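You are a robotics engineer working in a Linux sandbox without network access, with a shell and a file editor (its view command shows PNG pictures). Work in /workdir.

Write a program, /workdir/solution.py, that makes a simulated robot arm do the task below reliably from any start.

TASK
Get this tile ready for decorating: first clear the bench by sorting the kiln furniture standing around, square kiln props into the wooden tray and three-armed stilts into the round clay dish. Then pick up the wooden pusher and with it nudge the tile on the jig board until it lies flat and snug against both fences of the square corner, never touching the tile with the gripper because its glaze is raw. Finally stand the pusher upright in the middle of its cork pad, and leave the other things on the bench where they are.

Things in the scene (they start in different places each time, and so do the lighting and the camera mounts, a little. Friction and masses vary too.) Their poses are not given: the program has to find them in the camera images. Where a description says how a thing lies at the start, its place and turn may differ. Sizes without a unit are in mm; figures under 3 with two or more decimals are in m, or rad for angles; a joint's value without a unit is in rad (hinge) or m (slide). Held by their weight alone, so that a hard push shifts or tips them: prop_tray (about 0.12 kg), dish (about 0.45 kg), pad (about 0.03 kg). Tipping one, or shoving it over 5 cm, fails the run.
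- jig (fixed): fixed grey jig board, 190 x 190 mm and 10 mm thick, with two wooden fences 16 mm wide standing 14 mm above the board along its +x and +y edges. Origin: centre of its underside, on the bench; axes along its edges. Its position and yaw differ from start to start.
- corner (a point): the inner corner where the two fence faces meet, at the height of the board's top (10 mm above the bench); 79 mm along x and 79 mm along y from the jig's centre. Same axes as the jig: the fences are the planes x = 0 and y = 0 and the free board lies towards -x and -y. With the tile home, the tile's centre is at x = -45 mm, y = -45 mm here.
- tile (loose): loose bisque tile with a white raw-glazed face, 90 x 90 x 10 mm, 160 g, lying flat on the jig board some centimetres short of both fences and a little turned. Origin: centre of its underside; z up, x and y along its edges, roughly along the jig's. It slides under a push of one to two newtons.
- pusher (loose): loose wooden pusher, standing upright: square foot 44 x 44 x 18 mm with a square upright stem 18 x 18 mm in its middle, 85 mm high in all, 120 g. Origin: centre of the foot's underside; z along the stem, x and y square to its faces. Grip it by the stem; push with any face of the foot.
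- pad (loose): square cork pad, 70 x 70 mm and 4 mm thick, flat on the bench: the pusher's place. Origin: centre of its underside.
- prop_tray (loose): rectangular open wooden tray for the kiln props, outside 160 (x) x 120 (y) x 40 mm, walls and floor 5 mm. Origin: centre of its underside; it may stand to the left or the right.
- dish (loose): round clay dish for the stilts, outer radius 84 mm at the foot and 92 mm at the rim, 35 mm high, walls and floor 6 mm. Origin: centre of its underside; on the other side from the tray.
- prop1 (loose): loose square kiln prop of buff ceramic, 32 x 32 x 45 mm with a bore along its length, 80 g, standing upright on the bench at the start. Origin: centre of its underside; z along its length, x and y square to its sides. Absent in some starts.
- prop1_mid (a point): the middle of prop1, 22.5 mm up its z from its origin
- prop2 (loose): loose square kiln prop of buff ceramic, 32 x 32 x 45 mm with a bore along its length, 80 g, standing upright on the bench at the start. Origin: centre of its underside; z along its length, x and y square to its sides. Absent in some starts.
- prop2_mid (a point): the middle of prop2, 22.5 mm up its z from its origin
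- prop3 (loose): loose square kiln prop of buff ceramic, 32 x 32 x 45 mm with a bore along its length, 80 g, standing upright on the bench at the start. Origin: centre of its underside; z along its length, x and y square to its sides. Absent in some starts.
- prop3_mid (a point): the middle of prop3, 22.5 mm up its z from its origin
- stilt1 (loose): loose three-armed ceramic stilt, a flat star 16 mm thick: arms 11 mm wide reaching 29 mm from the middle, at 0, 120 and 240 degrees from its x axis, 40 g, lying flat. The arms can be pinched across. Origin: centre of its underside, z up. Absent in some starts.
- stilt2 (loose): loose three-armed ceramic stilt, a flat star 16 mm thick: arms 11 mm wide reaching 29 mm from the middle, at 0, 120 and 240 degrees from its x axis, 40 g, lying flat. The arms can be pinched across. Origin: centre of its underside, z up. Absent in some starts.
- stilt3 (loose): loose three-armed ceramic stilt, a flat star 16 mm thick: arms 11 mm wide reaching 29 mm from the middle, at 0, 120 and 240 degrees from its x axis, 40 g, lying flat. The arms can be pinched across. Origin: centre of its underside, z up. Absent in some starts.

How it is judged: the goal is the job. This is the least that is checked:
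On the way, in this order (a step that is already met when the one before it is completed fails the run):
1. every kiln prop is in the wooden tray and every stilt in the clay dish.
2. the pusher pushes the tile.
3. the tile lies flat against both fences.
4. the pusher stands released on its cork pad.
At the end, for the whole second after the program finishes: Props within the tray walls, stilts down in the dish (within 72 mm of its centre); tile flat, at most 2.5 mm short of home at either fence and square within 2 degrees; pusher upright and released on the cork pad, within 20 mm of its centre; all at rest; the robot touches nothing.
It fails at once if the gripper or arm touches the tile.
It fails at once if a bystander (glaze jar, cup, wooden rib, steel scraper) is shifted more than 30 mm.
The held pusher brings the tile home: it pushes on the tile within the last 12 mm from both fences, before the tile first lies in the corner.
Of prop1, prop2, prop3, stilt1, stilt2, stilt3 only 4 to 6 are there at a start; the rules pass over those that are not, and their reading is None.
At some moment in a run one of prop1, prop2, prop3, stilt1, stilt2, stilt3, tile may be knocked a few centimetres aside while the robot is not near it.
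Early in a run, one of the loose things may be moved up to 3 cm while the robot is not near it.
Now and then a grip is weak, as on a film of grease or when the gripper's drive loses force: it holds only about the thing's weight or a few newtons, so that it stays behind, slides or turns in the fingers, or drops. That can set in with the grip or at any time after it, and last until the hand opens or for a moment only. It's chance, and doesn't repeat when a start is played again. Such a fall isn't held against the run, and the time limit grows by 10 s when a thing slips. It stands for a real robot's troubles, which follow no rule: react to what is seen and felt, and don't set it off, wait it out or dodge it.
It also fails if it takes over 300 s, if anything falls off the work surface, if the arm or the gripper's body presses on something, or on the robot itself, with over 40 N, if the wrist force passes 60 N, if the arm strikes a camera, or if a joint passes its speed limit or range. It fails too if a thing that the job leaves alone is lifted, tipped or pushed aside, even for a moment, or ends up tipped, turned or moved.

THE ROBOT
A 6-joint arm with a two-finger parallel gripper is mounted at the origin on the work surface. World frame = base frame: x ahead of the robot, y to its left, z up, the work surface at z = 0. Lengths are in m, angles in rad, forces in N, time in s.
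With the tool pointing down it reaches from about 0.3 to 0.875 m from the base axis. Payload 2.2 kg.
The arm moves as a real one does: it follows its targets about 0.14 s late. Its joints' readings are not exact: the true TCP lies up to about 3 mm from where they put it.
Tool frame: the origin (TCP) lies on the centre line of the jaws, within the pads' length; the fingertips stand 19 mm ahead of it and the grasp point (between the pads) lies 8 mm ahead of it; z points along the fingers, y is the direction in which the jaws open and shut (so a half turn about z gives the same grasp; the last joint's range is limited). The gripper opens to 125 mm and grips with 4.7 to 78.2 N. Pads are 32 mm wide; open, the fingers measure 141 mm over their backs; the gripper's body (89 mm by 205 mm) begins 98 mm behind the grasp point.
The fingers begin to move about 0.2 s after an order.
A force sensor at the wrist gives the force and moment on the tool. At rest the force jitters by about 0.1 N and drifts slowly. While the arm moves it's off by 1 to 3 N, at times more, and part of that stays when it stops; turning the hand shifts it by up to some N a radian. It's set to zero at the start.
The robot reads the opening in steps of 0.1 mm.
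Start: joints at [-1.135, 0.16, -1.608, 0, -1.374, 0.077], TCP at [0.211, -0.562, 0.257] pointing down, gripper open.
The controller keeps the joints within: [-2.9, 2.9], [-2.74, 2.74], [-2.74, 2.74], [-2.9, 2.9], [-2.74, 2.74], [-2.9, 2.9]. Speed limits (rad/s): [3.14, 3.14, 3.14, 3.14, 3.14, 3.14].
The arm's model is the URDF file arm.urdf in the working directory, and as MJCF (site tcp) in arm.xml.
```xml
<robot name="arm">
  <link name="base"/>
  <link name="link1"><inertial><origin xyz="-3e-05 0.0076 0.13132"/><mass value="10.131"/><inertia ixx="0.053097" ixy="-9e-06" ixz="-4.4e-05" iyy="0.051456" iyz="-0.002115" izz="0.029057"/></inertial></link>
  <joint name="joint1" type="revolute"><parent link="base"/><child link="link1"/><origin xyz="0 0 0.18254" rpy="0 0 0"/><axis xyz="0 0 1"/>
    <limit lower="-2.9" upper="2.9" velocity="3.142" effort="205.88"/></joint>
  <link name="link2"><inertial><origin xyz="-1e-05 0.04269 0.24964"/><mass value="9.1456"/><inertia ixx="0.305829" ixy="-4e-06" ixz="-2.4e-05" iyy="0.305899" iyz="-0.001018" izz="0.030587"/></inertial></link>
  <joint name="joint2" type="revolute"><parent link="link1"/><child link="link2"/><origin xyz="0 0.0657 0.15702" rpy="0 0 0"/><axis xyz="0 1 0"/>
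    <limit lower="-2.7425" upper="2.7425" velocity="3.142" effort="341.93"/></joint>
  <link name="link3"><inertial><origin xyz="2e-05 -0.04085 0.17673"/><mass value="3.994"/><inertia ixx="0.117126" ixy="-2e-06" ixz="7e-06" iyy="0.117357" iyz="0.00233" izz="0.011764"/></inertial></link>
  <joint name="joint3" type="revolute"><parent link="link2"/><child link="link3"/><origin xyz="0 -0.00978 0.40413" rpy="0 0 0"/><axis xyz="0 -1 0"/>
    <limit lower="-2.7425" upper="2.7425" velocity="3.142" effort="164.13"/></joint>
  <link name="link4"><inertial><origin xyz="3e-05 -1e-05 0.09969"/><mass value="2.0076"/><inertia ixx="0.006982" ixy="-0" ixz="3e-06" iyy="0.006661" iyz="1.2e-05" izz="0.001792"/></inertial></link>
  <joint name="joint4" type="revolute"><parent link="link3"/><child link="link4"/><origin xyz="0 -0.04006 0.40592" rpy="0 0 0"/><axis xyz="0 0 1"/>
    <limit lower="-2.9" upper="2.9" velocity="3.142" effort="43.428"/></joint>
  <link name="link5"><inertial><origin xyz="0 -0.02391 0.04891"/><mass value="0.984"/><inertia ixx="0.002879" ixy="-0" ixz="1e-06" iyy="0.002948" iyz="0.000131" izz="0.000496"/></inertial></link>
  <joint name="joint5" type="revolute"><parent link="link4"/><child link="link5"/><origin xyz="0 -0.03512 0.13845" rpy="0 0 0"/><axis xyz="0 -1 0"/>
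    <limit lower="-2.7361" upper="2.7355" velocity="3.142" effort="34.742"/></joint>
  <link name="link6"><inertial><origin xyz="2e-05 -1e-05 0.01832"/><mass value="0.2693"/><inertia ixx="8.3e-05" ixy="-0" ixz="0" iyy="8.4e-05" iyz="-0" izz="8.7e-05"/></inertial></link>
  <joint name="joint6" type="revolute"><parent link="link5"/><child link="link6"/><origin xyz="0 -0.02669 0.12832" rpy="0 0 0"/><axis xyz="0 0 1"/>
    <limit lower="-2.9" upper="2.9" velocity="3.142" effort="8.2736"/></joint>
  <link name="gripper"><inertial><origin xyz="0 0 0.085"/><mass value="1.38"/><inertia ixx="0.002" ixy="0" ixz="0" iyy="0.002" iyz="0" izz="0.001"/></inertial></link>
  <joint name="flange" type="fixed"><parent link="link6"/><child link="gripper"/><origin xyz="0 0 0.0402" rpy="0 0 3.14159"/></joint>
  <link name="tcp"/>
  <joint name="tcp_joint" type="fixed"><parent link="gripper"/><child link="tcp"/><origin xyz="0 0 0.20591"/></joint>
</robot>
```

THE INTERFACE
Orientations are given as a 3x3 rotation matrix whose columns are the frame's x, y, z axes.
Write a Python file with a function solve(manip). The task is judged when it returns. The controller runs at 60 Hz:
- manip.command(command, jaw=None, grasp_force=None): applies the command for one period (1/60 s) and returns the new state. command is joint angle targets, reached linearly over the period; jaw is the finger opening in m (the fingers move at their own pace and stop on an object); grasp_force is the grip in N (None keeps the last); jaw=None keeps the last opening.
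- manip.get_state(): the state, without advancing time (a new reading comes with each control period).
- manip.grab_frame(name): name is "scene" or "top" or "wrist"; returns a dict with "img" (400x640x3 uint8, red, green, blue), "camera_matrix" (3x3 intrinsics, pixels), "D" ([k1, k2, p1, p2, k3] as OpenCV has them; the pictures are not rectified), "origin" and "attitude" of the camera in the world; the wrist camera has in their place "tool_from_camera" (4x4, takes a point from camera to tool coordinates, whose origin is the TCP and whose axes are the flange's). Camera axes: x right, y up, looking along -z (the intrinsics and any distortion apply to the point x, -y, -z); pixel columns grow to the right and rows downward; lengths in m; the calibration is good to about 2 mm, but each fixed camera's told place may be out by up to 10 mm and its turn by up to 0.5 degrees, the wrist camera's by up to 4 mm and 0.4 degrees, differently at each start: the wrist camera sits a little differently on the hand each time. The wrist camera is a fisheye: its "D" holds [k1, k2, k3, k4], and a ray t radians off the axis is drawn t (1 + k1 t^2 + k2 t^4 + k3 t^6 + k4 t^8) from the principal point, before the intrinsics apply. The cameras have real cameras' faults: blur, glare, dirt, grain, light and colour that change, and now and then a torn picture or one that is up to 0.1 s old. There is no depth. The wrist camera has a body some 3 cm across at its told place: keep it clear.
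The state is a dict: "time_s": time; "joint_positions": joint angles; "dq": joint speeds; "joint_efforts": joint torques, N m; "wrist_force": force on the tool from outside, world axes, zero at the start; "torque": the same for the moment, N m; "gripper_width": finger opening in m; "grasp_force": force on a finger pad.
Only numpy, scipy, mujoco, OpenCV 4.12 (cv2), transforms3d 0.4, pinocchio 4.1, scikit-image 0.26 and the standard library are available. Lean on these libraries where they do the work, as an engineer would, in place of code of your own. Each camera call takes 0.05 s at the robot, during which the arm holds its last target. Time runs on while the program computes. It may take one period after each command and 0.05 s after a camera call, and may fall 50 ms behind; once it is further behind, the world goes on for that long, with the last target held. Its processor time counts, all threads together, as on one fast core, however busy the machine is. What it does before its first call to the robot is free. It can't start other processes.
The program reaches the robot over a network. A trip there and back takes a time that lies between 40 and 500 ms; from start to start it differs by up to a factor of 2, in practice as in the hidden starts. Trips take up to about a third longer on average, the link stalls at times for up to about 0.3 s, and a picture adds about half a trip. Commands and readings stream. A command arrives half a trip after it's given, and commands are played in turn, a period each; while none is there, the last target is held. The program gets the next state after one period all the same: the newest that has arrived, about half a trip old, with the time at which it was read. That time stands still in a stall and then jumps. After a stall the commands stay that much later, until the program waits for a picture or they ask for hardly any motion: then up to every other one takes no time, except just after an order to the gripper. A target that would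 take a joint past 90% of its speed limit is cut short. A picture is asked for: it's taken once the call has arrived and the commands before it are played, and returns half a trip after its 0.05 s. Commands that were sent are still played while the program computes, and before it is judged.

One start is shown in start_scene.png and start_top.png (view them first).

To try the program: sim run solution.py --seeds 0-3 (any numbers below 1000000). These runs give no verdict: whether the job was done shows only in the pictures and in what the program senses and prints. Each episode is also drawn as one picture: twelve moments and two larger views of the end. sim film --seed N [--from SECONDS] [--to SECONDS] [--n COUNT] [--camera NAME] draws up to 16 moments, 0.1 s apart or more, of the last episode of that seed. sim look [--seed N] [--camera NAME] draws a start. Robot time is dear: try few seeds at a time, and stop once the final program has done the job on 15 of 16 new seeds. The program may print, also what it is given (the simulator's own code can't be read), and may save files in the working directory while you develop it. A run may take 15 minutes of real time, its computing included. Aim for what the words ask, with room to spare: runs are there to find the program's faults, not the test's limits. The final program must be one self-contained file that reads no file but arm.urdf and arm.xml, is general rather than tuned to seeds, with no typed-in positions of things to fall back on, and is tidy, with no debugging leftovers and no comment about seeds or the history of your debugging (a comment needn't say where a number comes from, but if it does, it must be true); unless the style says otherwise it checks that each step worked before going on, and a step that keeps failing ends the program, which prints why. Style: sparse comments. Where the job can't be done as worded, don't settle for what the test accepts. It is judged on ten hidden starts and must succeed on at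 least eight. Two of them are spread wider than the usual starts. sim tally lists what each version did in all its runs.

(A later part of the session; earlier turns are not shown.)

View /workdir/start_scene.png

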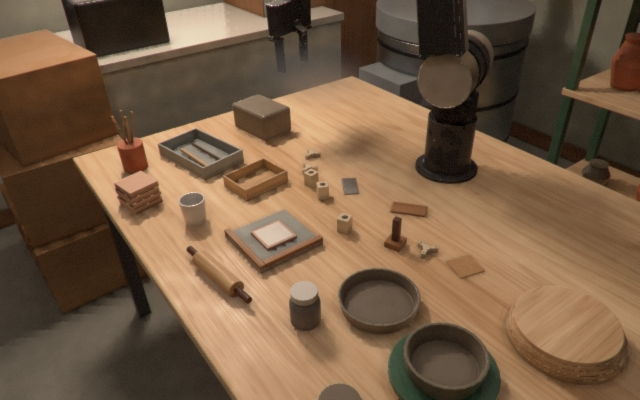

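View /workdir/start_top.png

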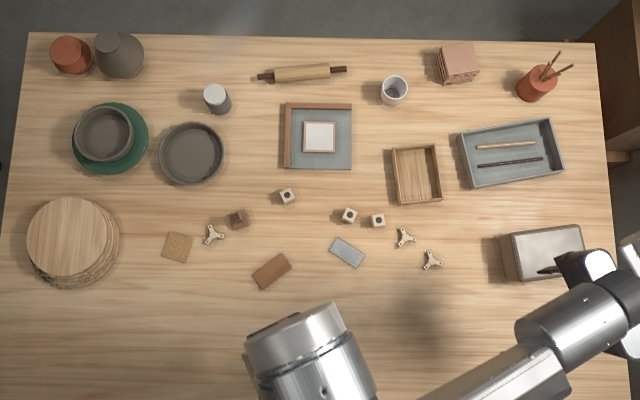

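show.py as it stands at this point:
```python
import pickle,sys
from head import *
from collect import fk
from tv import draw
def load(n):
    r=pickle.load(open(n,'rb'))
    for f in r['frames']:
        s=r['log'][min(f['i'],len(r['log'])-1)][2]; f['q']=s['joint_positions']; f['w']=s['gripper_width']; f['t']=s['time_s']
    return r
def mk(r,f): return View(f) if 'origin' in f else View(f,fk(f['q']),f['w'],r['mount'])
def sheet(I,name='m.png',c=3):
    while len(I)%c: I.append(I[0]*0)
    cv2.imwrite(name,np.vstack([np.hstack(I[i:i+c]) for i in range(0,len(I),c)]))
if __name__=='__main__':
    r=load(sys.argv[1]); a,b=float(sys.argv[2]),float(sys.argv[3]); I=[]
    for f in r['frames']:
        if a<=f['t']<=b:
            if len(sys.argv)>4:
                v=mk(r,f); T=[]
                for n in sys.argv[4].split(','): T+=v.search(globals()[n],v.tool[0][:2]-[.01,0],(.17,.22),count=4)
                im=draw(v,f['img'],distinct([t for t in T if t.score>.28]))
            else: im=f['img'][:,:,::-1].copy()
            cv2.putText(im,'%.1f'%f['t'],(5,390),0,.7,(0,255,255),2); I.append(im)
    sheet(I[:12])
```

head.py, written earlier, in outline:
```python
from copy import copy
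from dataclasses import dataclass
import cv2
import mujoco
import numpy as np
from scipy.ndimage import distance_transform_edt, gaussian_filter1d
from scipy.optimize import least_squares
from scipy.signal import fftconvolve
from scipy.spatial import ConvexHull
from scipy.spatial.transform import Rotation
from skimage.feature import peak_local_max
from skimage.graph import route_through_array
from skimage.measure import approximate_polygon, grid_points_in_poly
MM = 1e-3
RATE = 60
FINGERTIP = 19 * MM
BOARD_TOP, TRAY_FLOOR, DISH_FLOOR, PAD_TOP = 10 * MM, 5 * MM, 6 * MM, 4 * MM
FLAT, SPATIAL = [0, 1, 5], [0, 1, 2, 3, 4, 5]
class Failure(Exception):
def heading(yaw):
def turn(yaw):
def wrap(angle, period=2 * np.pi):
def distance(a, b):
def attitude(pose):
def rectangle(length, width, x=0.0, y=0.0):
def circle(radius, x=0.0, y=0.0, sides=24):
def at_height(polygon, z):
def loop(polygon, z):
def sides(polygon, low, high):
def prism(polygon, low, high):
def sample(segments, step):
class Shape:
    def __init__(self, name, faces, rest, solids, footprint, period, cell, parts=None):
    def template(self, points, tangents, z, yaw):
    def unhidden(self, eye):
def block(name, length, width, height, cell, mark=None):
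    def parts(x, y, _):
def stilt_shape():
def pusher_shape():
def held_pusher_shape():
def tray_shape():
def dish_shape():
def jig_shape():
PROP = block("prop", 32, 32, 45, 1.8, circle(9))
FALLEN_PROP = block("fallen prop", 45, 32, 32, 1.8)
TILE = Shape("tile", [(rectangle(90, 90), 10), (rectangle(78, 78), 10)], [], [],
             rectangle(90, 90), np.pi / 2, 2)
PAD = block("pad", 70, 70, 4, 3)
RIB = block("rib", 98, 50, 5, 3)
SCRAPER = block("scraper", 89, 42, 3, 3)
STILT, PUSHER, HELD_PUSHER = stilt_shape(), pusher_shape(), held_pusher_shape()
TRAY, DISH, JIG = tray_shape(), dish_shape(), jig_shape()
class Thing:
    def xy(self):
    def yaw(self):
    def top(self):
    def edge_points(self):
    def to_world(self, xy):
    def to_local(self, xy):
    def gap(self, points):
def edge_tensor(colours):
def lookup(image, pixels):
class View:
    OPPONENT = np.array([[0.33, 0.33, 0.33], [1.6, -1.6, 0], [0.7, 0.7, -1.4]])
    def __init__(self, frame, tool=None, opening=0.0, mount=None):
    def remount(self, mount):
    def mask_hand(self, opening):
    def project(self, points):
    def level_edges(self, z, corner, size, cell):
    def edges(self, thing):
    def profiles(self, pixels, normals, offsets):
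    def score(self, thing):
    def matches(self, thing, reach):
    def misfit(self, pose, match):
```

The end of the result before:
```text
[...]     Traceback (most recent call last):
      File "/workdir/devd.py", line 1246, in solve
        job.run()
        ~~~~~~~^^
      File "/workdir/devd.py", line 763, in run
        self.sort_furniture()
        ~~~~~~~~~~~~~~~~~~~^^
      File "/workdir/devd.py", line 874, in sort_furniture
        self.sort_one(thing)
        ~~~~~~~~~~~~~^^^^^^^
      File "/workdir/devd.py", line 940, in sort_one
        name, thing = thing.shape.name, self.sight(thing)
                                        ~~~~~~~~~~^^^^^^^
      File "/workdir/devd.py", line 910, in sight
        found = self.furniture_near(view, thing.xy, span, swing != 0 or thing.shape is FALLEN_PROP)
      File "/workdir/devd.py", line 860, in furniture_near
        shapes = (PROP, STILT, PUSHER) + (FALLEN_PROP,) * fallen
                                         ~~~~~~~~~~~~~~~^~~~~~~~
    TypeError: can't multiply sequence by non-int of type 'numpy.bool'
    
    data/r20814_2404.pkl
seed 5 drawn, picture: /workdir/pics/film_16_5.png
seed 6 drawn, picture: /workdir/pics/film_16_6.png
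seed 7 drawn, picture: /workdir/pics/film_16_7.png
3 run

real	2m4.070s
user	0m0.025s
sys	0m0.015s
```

```bash
cd /workdir; python show.py data/r24900_1702.pkl 0 22 PROP,STILT,PUSHER,PAD,RIB; cp m.png m0.png; cat > t6.py <<'E'
from show import *
r=load('data/r22390_6058.pkl'); jig=Thing(JIG,dict(r['things'])['jig']); I=[]
for f in r['frames']:
    if f['name']=='wrist' and f['t']<12.5: I.append(draw(mk(r,f),f['img'],[jig]))
for f in r['frames']:
    if 73<f['t']<74.5 or 103<f['t']<104.5: I.append(f['img'][:,:,::-1])
r=load('data/r20814_2404.pkl')
for f in r['frames'][-3:]:
    v=mk(r,f); I.append(draw(v,f['img'],v.search(PROP,np.array([.389,.189]),.1)))
sheet(I)
E
python t6.py
```

View /workdir/m0.png

View /workdir/m.png

```text
Traceback (most recent call last):
  File "/workdir/show.py", line 20, in <module>
    for n in sys.argv[4].split(','): T+=v.search(globals()[n],v.tool[0][:2]-[.01,0],(.17,.22),count=4)
                                                              ~~~~~~^^^
TypeError: 'NoneType' object is not subscriptable
```

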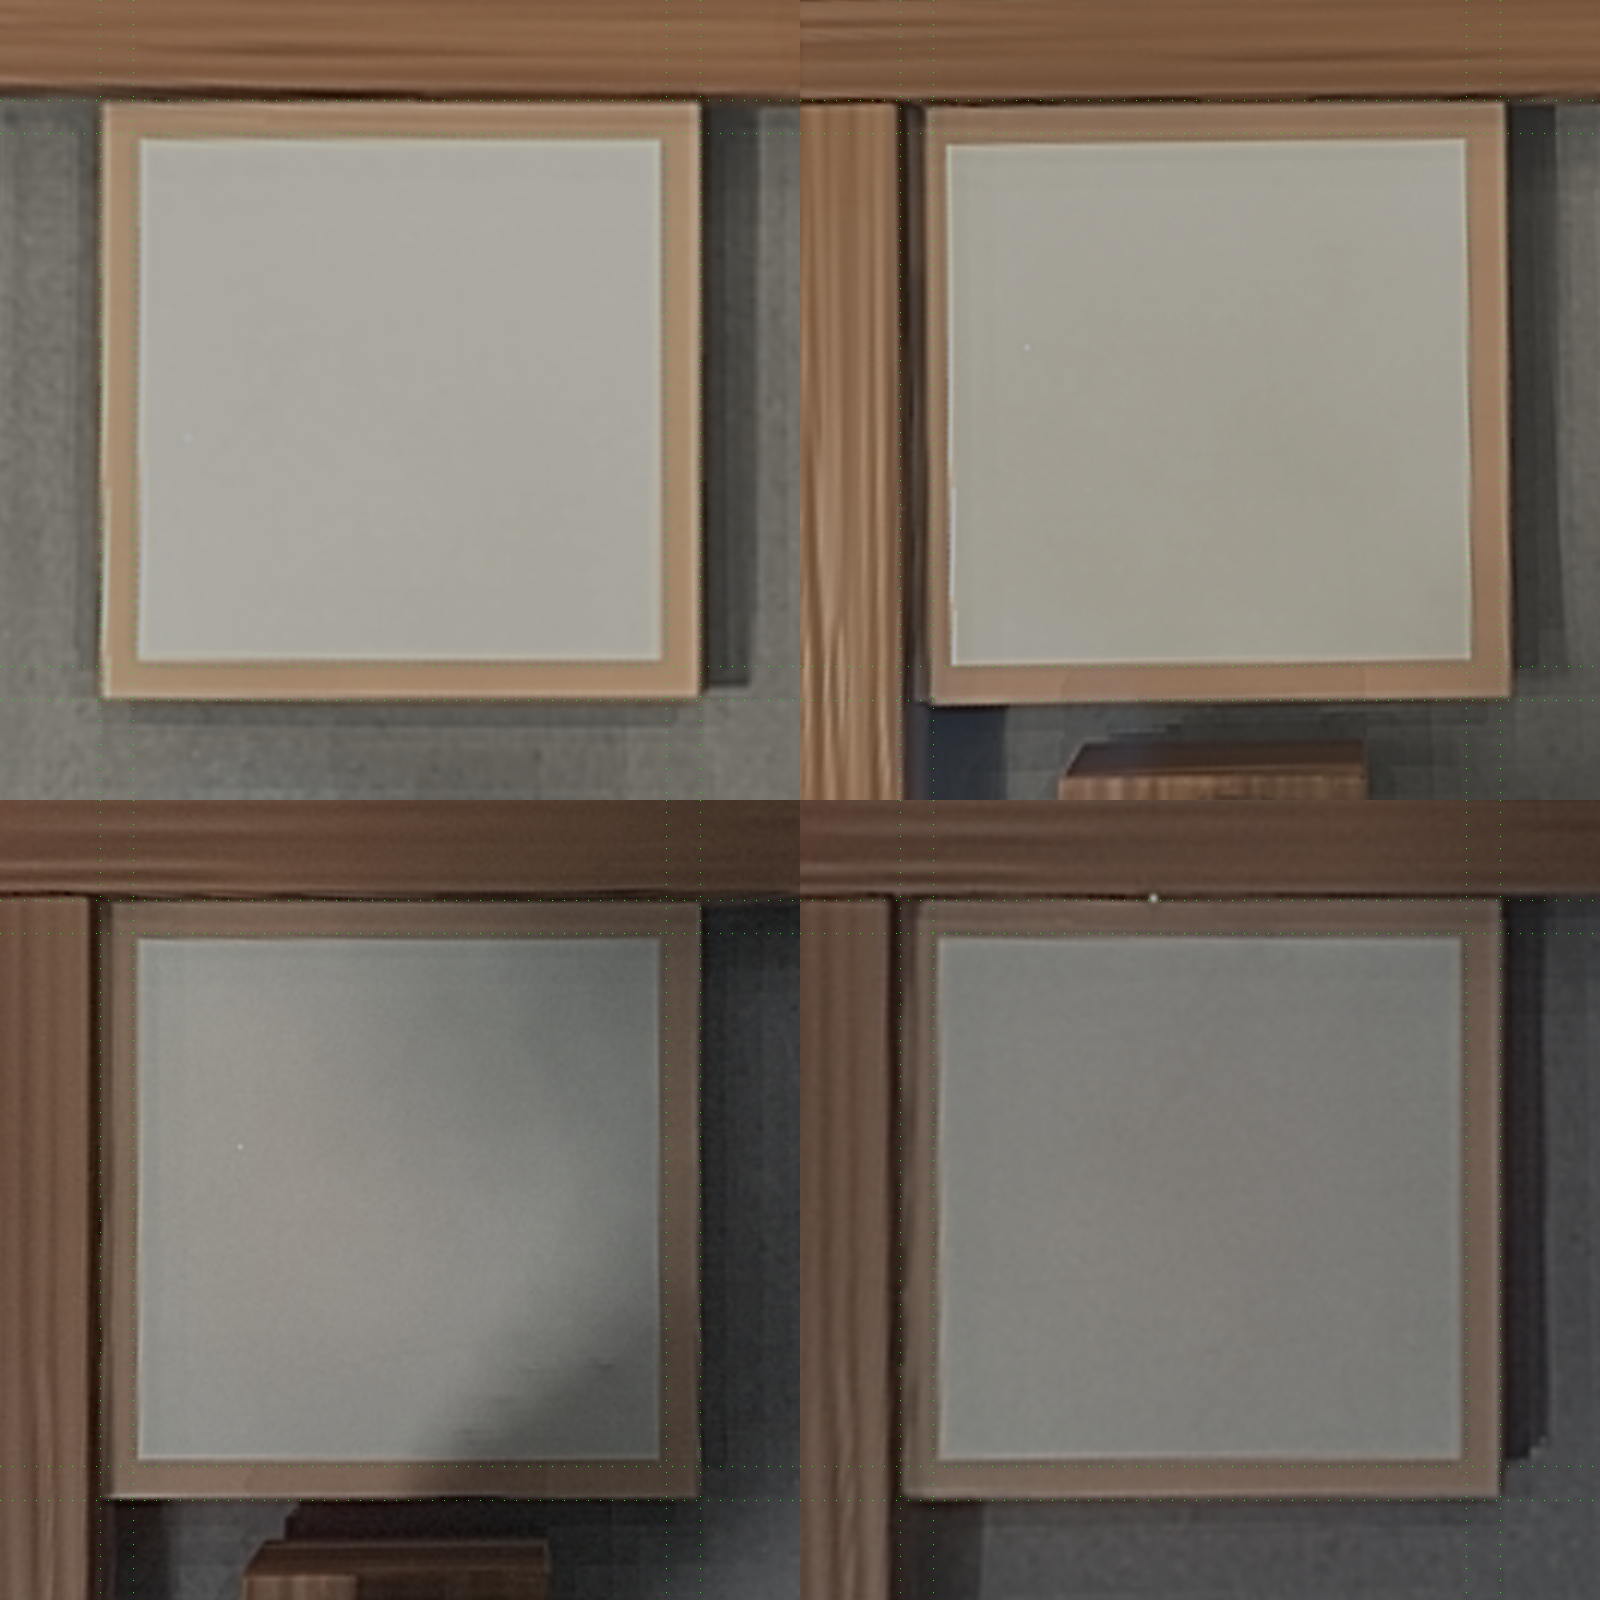

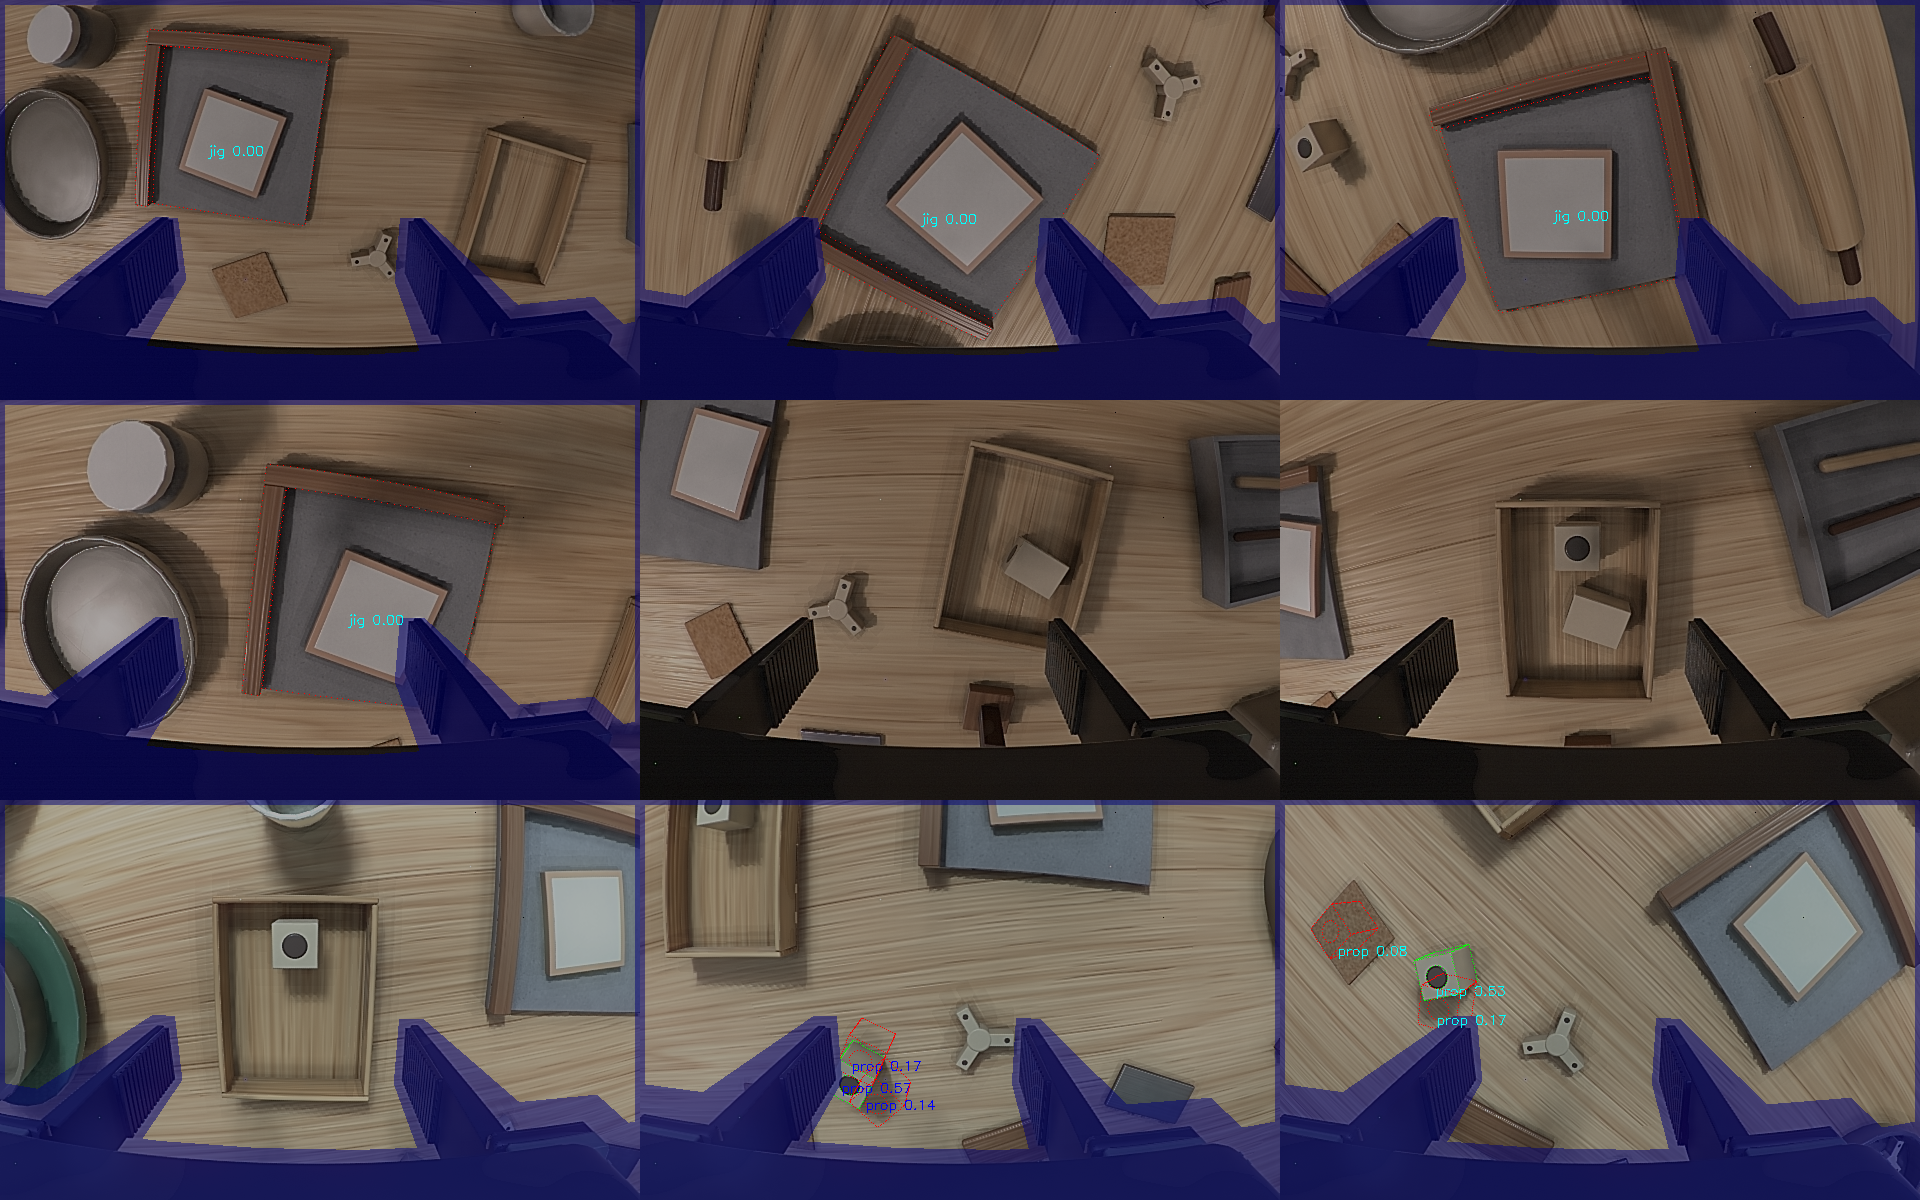

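```bash
cd /workdir; python show.py data/r24900_1702.pkl 2 22 PROP,STILT,PUSHER,PAD,RIB; cp m.png m0.png; cat > t6.py <<'E'
from show import *
np.set_printoptions(precision=3,suppress=True)
r=load('data/r20814_2404.pkl'); print(r['things'])
for f in r['frames']:
    if f['t']<12: continue
    v=mk(r,f); print(round(f['t'],1),v.tool[0],[(s.name,t.xy,round(t.score,2)) for s in (PROP,STILT) for t in v.search(s,np.array([.42,.13]),.1) if t.score>.35])
E
python t6.py
```

View /workdir/m0.png

```text
[('jig', array([ 0.626,  0.003,  0.   ,  0.   ,  0.   , -0.165])), ('tray', array([ 0.583,  0.272,  0.   ,  0.   ,  0.   , -0.167])), ('dish', array([ 0.508, -0.296,  0.   ,  0.   ,  0.   ,  0.   ])), ('tile', array([ 0.617,  0.009,  0.01 ,  0.   ,  0.   , -0.004])), ('scraper', array([ 0.319, -0.077,  0.   ,  0.   ,  0.   ,  1.132])), ('pad', array([ 0.338,  0.287,  0.   ,  0.   ,  0.   , -0.152])), ('rib', array([ 0.289,  0.057,  0.   ,  0.   ,  0.   , -1.319])), ('pusher', array([ 0.343, -0.267,  0.   ,  0.   ,  0.   , -0.772])), ('stilt', array([0.403, 0.082, 0.   , 0.   , 0.   , 0.395])), ('prop', array([ 0.386,  0.187,  0.   ,  0.   ,  0.   , -0.565])), ('prop', array([ 0.628,  0.264,  0.005,  0.   ,  0.   , -0.156])), ('stilt', array([ 0.554, -0.289,  0.006,  0.   ,  0.   ,  0.559]))]
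12.1 [0.626 0.062 0.15 ] []
14.2 [0.37 0.33 0.23] [('prop', array([0.42 , 0.029]), 0.68), ('prop', array([0.389, 0.189]), 0.62), ('stilt', array([0.455, 0.108]), 0.71)]
15.7 [0.37  0.199 0.23 ] [('prop', array([0.42 , 0.029]), 0.68), ('prop', array([0.388, 0.188]), 0.49), ('stilt', array([0.455, 0.108]), 0.74)]
17.1 [0.37  0.067 0.23 ] [('prop', array([0.42 , 0.029]), 0.61), ('prop', array([0.388, 0.189]), 0.56), ('stilt', array([0.455, 0.108]), 0.76)]
18.6 [ 0.37  -0.066  0.23 ] [('prop', array([0.42, 0.03]), 0.74), ('prop', array([0.388, 0.189]), 0.54), ('stilt', array([0.455, 0.109]), 0.72)]
20.0 [ 0.37  -0.197  0.23 ] [('prop', array([0.419, 0.029]), 0.73), ('stilt', array([0.454, 0.108]), 0.68)]
21.5 [ 0.37 -0.33  0.23] []
22.8 [ 0.333 -0.351  0.151] []
27.7 [ 0.547 -0.301  0.091] []
30.4 [ 0.547 -0.301  0.18 ] []
32.4 [0.406 0.026 0.15 ] [('prop', array([0.42 , 0.029]), 0.65), ('prop', array([0.388, 0.189]), 0.52), ('stilt', array([0.404, 0.082]), 0.72)]
39.1 [0.626 0.265 0.106] []
42.9 [0.582 0.271 0.15 ] []
44.6 [0.441 0.111 0.151] [('prop', array([0.387, 0.188]), 0.57), ('stilt', array([0.403, 0.082]), 0.72)]
46.4 [0.444 0.098 0.15 ] [('prop', array([0.388, 0.189]), 0.53), ('stilt', array([0.405, 0.082]), 0.71)]
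```

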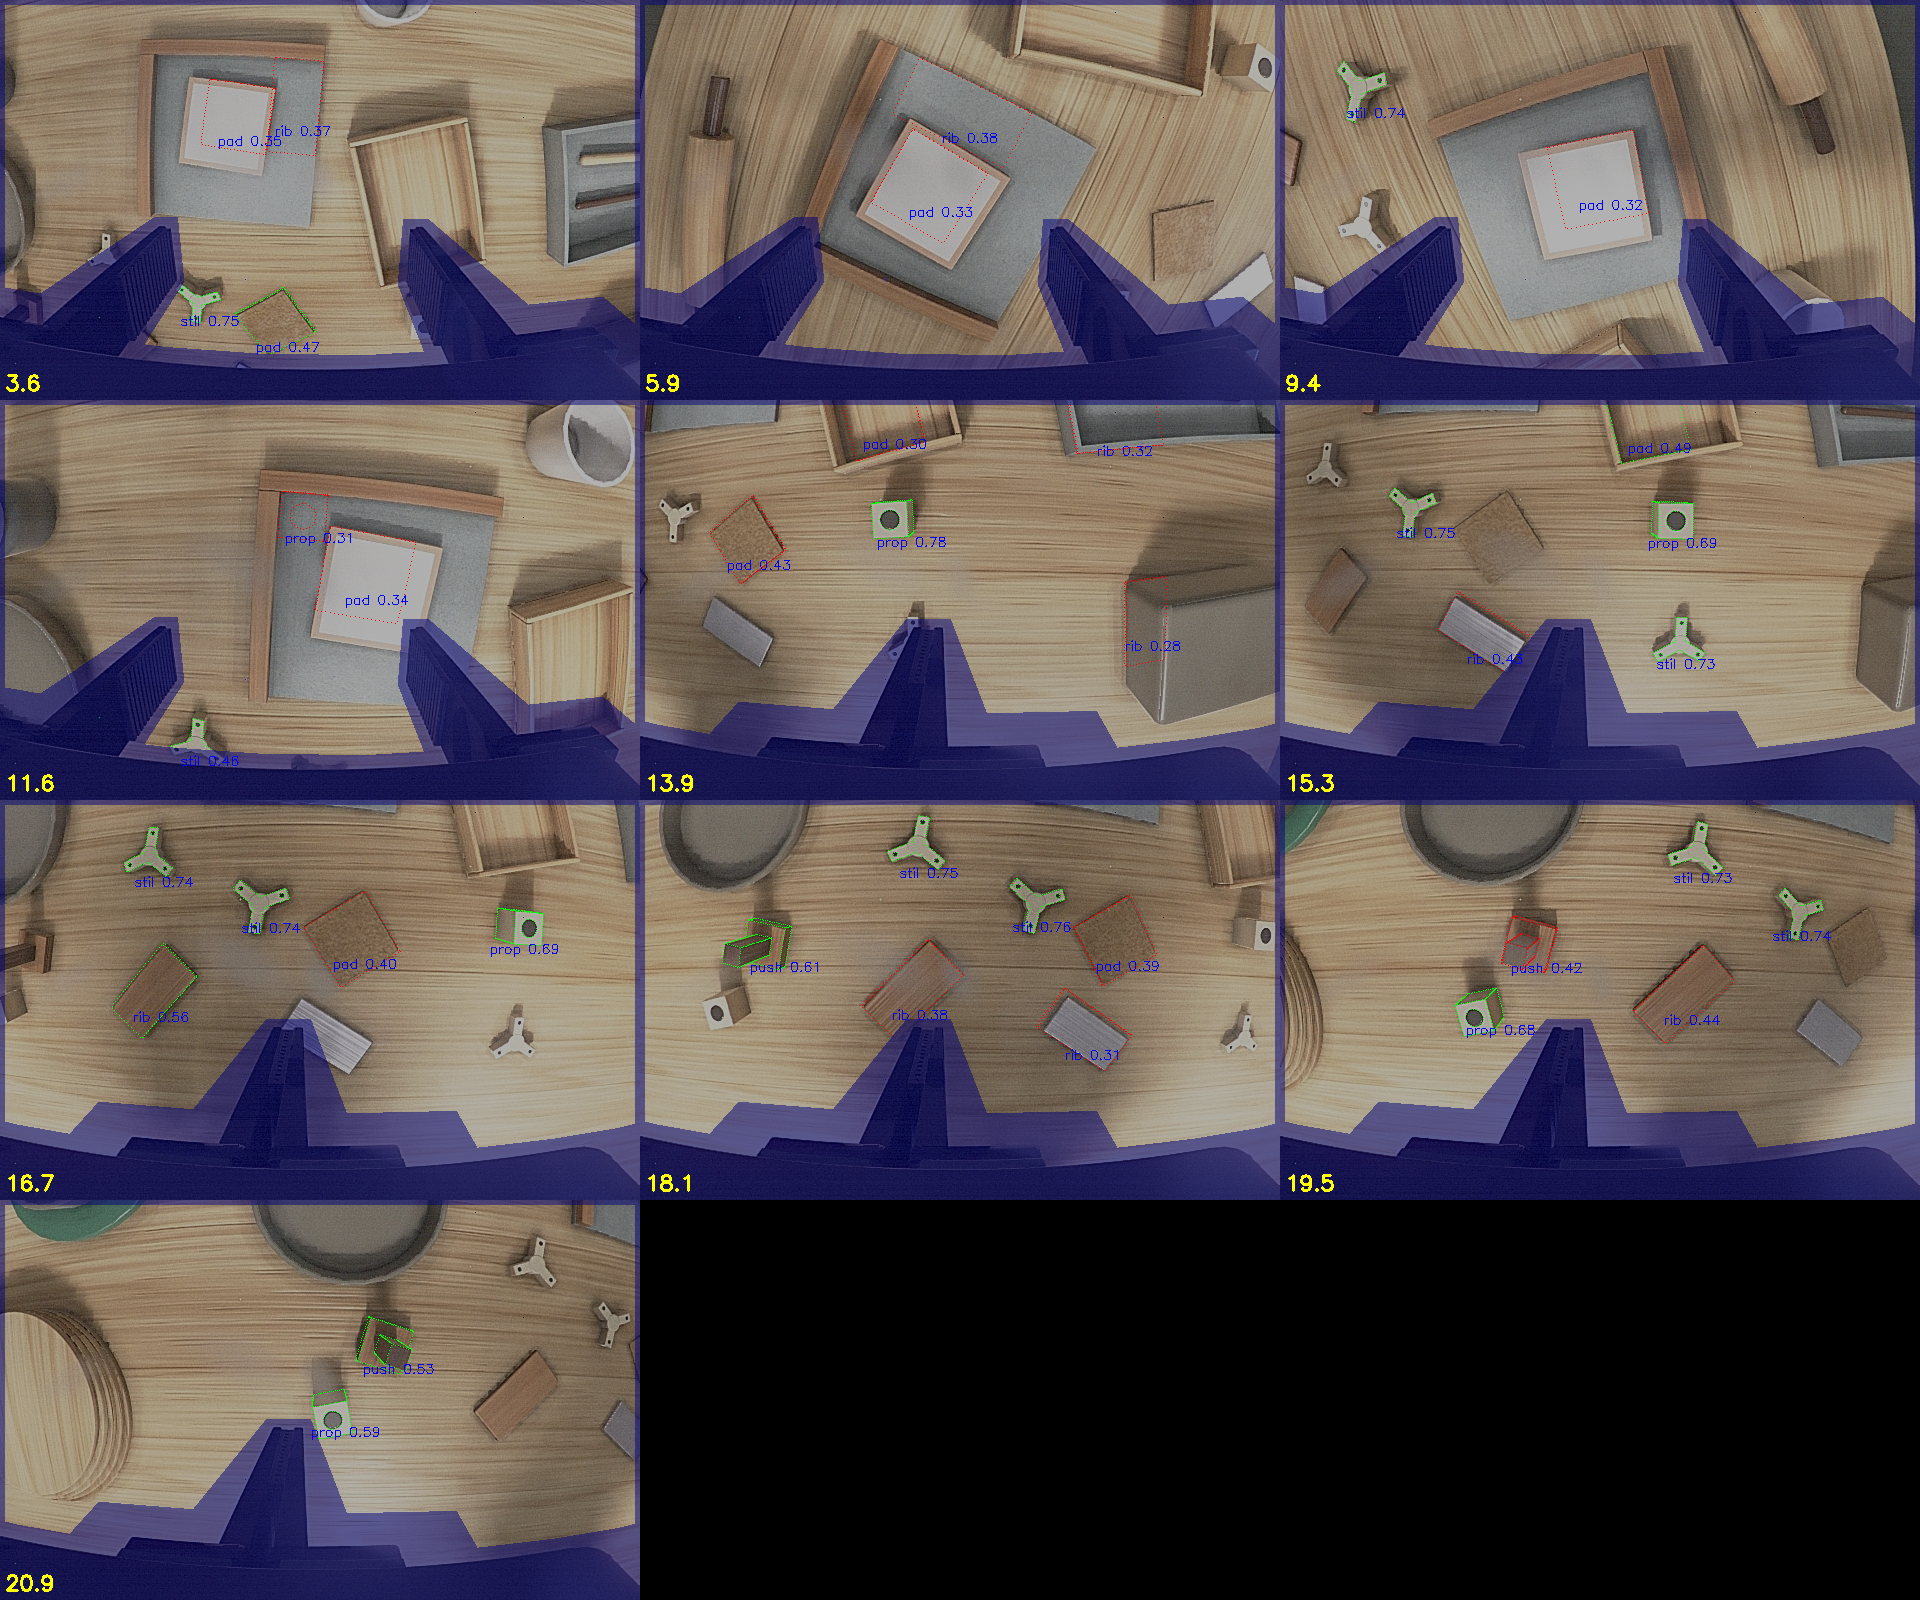

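```bash
cd /workdir; ls data; cat > bench.py <<'E'
from show import *
import head,glob,importlib
from multiprocessing import Pool
S=(PROP,STILT,PUSHER,PAD,RIB,SCRAPER,FALLEN_PROP)
runs={}
for g in sorted(glob.glob('data/r*')): runs[g[6:11]]=g
def variant(v,img,s1,s2,wc,k):
    l=cv2.transform(np.log(img.astype(np.float32)+20),View.OPPONENT)
    c=cv2.GaussianBlur(l,(0,0),s2); c[...,0]=cv2.GaussianBlur(l[...,0],(0,0),s1); c[...,1:]*=wc
    v.colours=c; v.tensor=edge_tensor(c); v.grain=k*np.median(v.tensor[::4,::4,2][v.valid[::4,::4]>0])+1e-6
def detect(r,par):
    D=[]; fix=[Thing(globals()[n.upper()],p) for n,p in r['things'] if n in('jig','tray','dish')]
    for f in [f for f in r['frames'] if f['name']=='wrist'][4:10]:
        v=mk(r,f)
        if par: variant(v,f['img'],*par)
        for s in S: D+=[t for t in v.search(s,v.tool[0][:2]-[.01,0],(.17,.22),count=4) if min(x.gap(t.xy)[0] for x in fix)>0]
    return D
def job(a):
    g,par=a; r=load(g); return [(t.shape.name,t.xy,t.score) for t in detect(r,par)]
def evaluate(par,GT):
    res=P.map(job,[(g,par) for g in runs.values()]); T={s.name:[] for s in S}; Fa={s.name:[0] for s in S}
    for D,G in zip(res,GT):
        for n,xy in G: T[n].append(sorted([s for m,p,s in D if m==n and distance(p,xy)<.006]+[0,0])[-2])
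        for m,p,s in D:
            if all(distance(p,xy)>.025 for n,xy in G): Fa[m].append(s)
    print(par,' | '.join('%s %.2f %.2f f%.2f'%(n[:4],min(T[n] or [0]),np.median(T[n] or [0]),max(Fa[n])) for n in T),flush=True)
if __name__=='__main__':
    P=Pool(4); GT=[]
    for D in P.map(job,[(g,None) for g in runs.values()]):
        G=[]
        for n in('pusher','pad','rib','scraper'):
            G.append((n,max([(sum(s2**2 for m2,p2,s2 in D if m2==n and distance(p,p2)<.006),tuple(p)) for m,p,s in D if m==n])[1]))
        for m,p,s in sorted(D,key=lambda d:-d[2]):
            if m in('prop','stilt') and s>.55 and all(distance(p,q)>.02 for _,q in G): G.append((m,p))
        GT.append(G)
    for par in eval(sys.argv[1]): evaluate(par,GT)
E
time OMP_NUM_THREADS=1 python bench.py "[None,(.8,1.5,1,3),(.8,1.5,2,3),(1.1,1.8,2,3),(1.1,1.8,3,3),(1.1,1.8,2,1.5),(1.4,2.2,3,2),(.8,1.5,2,1.5),(.8,1.5,3,1)]"
```

```text
c0_2100.pkl
c1_2333.pkl
c2_2248.pkl
r20814_2404.pkl
r21005.pkl
r21342_6214.pkl
r22390_6058.pkl
r22483.pkl
r22483_7743.pkl
r23339.pkl
r23844_6876.pkl
r24900_1702.pkl
None prop 0.00 0.66 f0.33 | stil 0.00 0.74 f0.31 | push 0.53 0.64 f0.46 | pad 0.40 0.72 f0.34 | rib 0.44 0.59 f0.50 | scra 0.81 0.85 f0.53 | fall 0.00 0.00 f0.41
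(0.8, 1.5, 1, 3) prop 0.00 0.65 f0.33 | stil 0.00 0.74 f0.32 | push 0.52 0.64 f0.46 | pad 0.41 0.71 f0.35 | rib 0.44 0.65 f0.50 | scra 0.78 0.84 f0.52 | fall 0.00 0.00 f0.40
(0.8, 1.5, 2, 3) prop 0.00 0.67 f0.31 | stil 0.00 0.74 f0.31 | push 0.55 0.66 f0.43 | pad 0.43 0.74 f0.37 | rib 0.56 0.71 f0.49 | scra 0.83 0.87 f0.53 | fall 0.00 0.00 f0.42
(1.1, 1.8, 2, 3) prop 0.00 0.66 f0.32 | stil 0.00 0.74 f0.29 | push 0.54 0.65 f0.40 | pad 0.43 0.76 f0.39 | rib 0.33 0.68 f0.48 | scra 0.82 0.87 f0.54 | fall 0.00 0.00 f0.47
(1.1, 1.8, 3, 3) prop 0.00 0.67 f0.37 | stil 0.00 0.74 f0.30 | push 0.56 0.66 f0.37 | pad 0.44 0.78 f0.40 | rib 0.35 0.73 f0.47 | scra 0.83 0.88 f0.53 | fall 0.00 0.00 f0.39
(1.1, 1.8, 2, 1.5) prop 0.00 0.70 f0.36 | stil 0.00 0.76 f0.32 | push 0.58 0.68 f0.48 | pad 0.51 0.81 f0.42 | rib 0.31 0.74 f0.53 | scra 0.84 0.88 f0.56 | fall 0.00 0.00 f0.48
(1.4, 2.2, 3, 2) prop 0.00 0.70 f0.43 | stil 0.00 0.75 f0.32 | push 0.57 0.66 f0.39 | pad 0.48 0.82 f0.45 | rib 0.44 0.72 f0.49 | scra 0.82 0.88 f0.43 | fall 0.00 0.00 f0.45
(0.8, 1.5, 2, 1.5) prop 0.00 0.71 f0.35 | stil 0.00 0.75 f0.34 | push 0.59 0.69 f0.49 | pad 0.50 0.79 f0.38 | rib 0.62 0.75 f0.54 | scra 0.85 0.89 f0.54 | fall 0.00 0.00 f0.43
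(0.8, 1.5, 3, 1) prop 0.00 0.72 f0.40 | stil 0.00 0.76 f0.35 | push 0.63 0.71 f0.47 | pad 0.54 0.83 f0.45 | rib 0.28 0.77 f0.55 | scra 0.85 0.90 f0.51 | fall 0.00 0.00 f0.43

real	0m43.807s
user	2m33.928s
sys	0m5.389s
```

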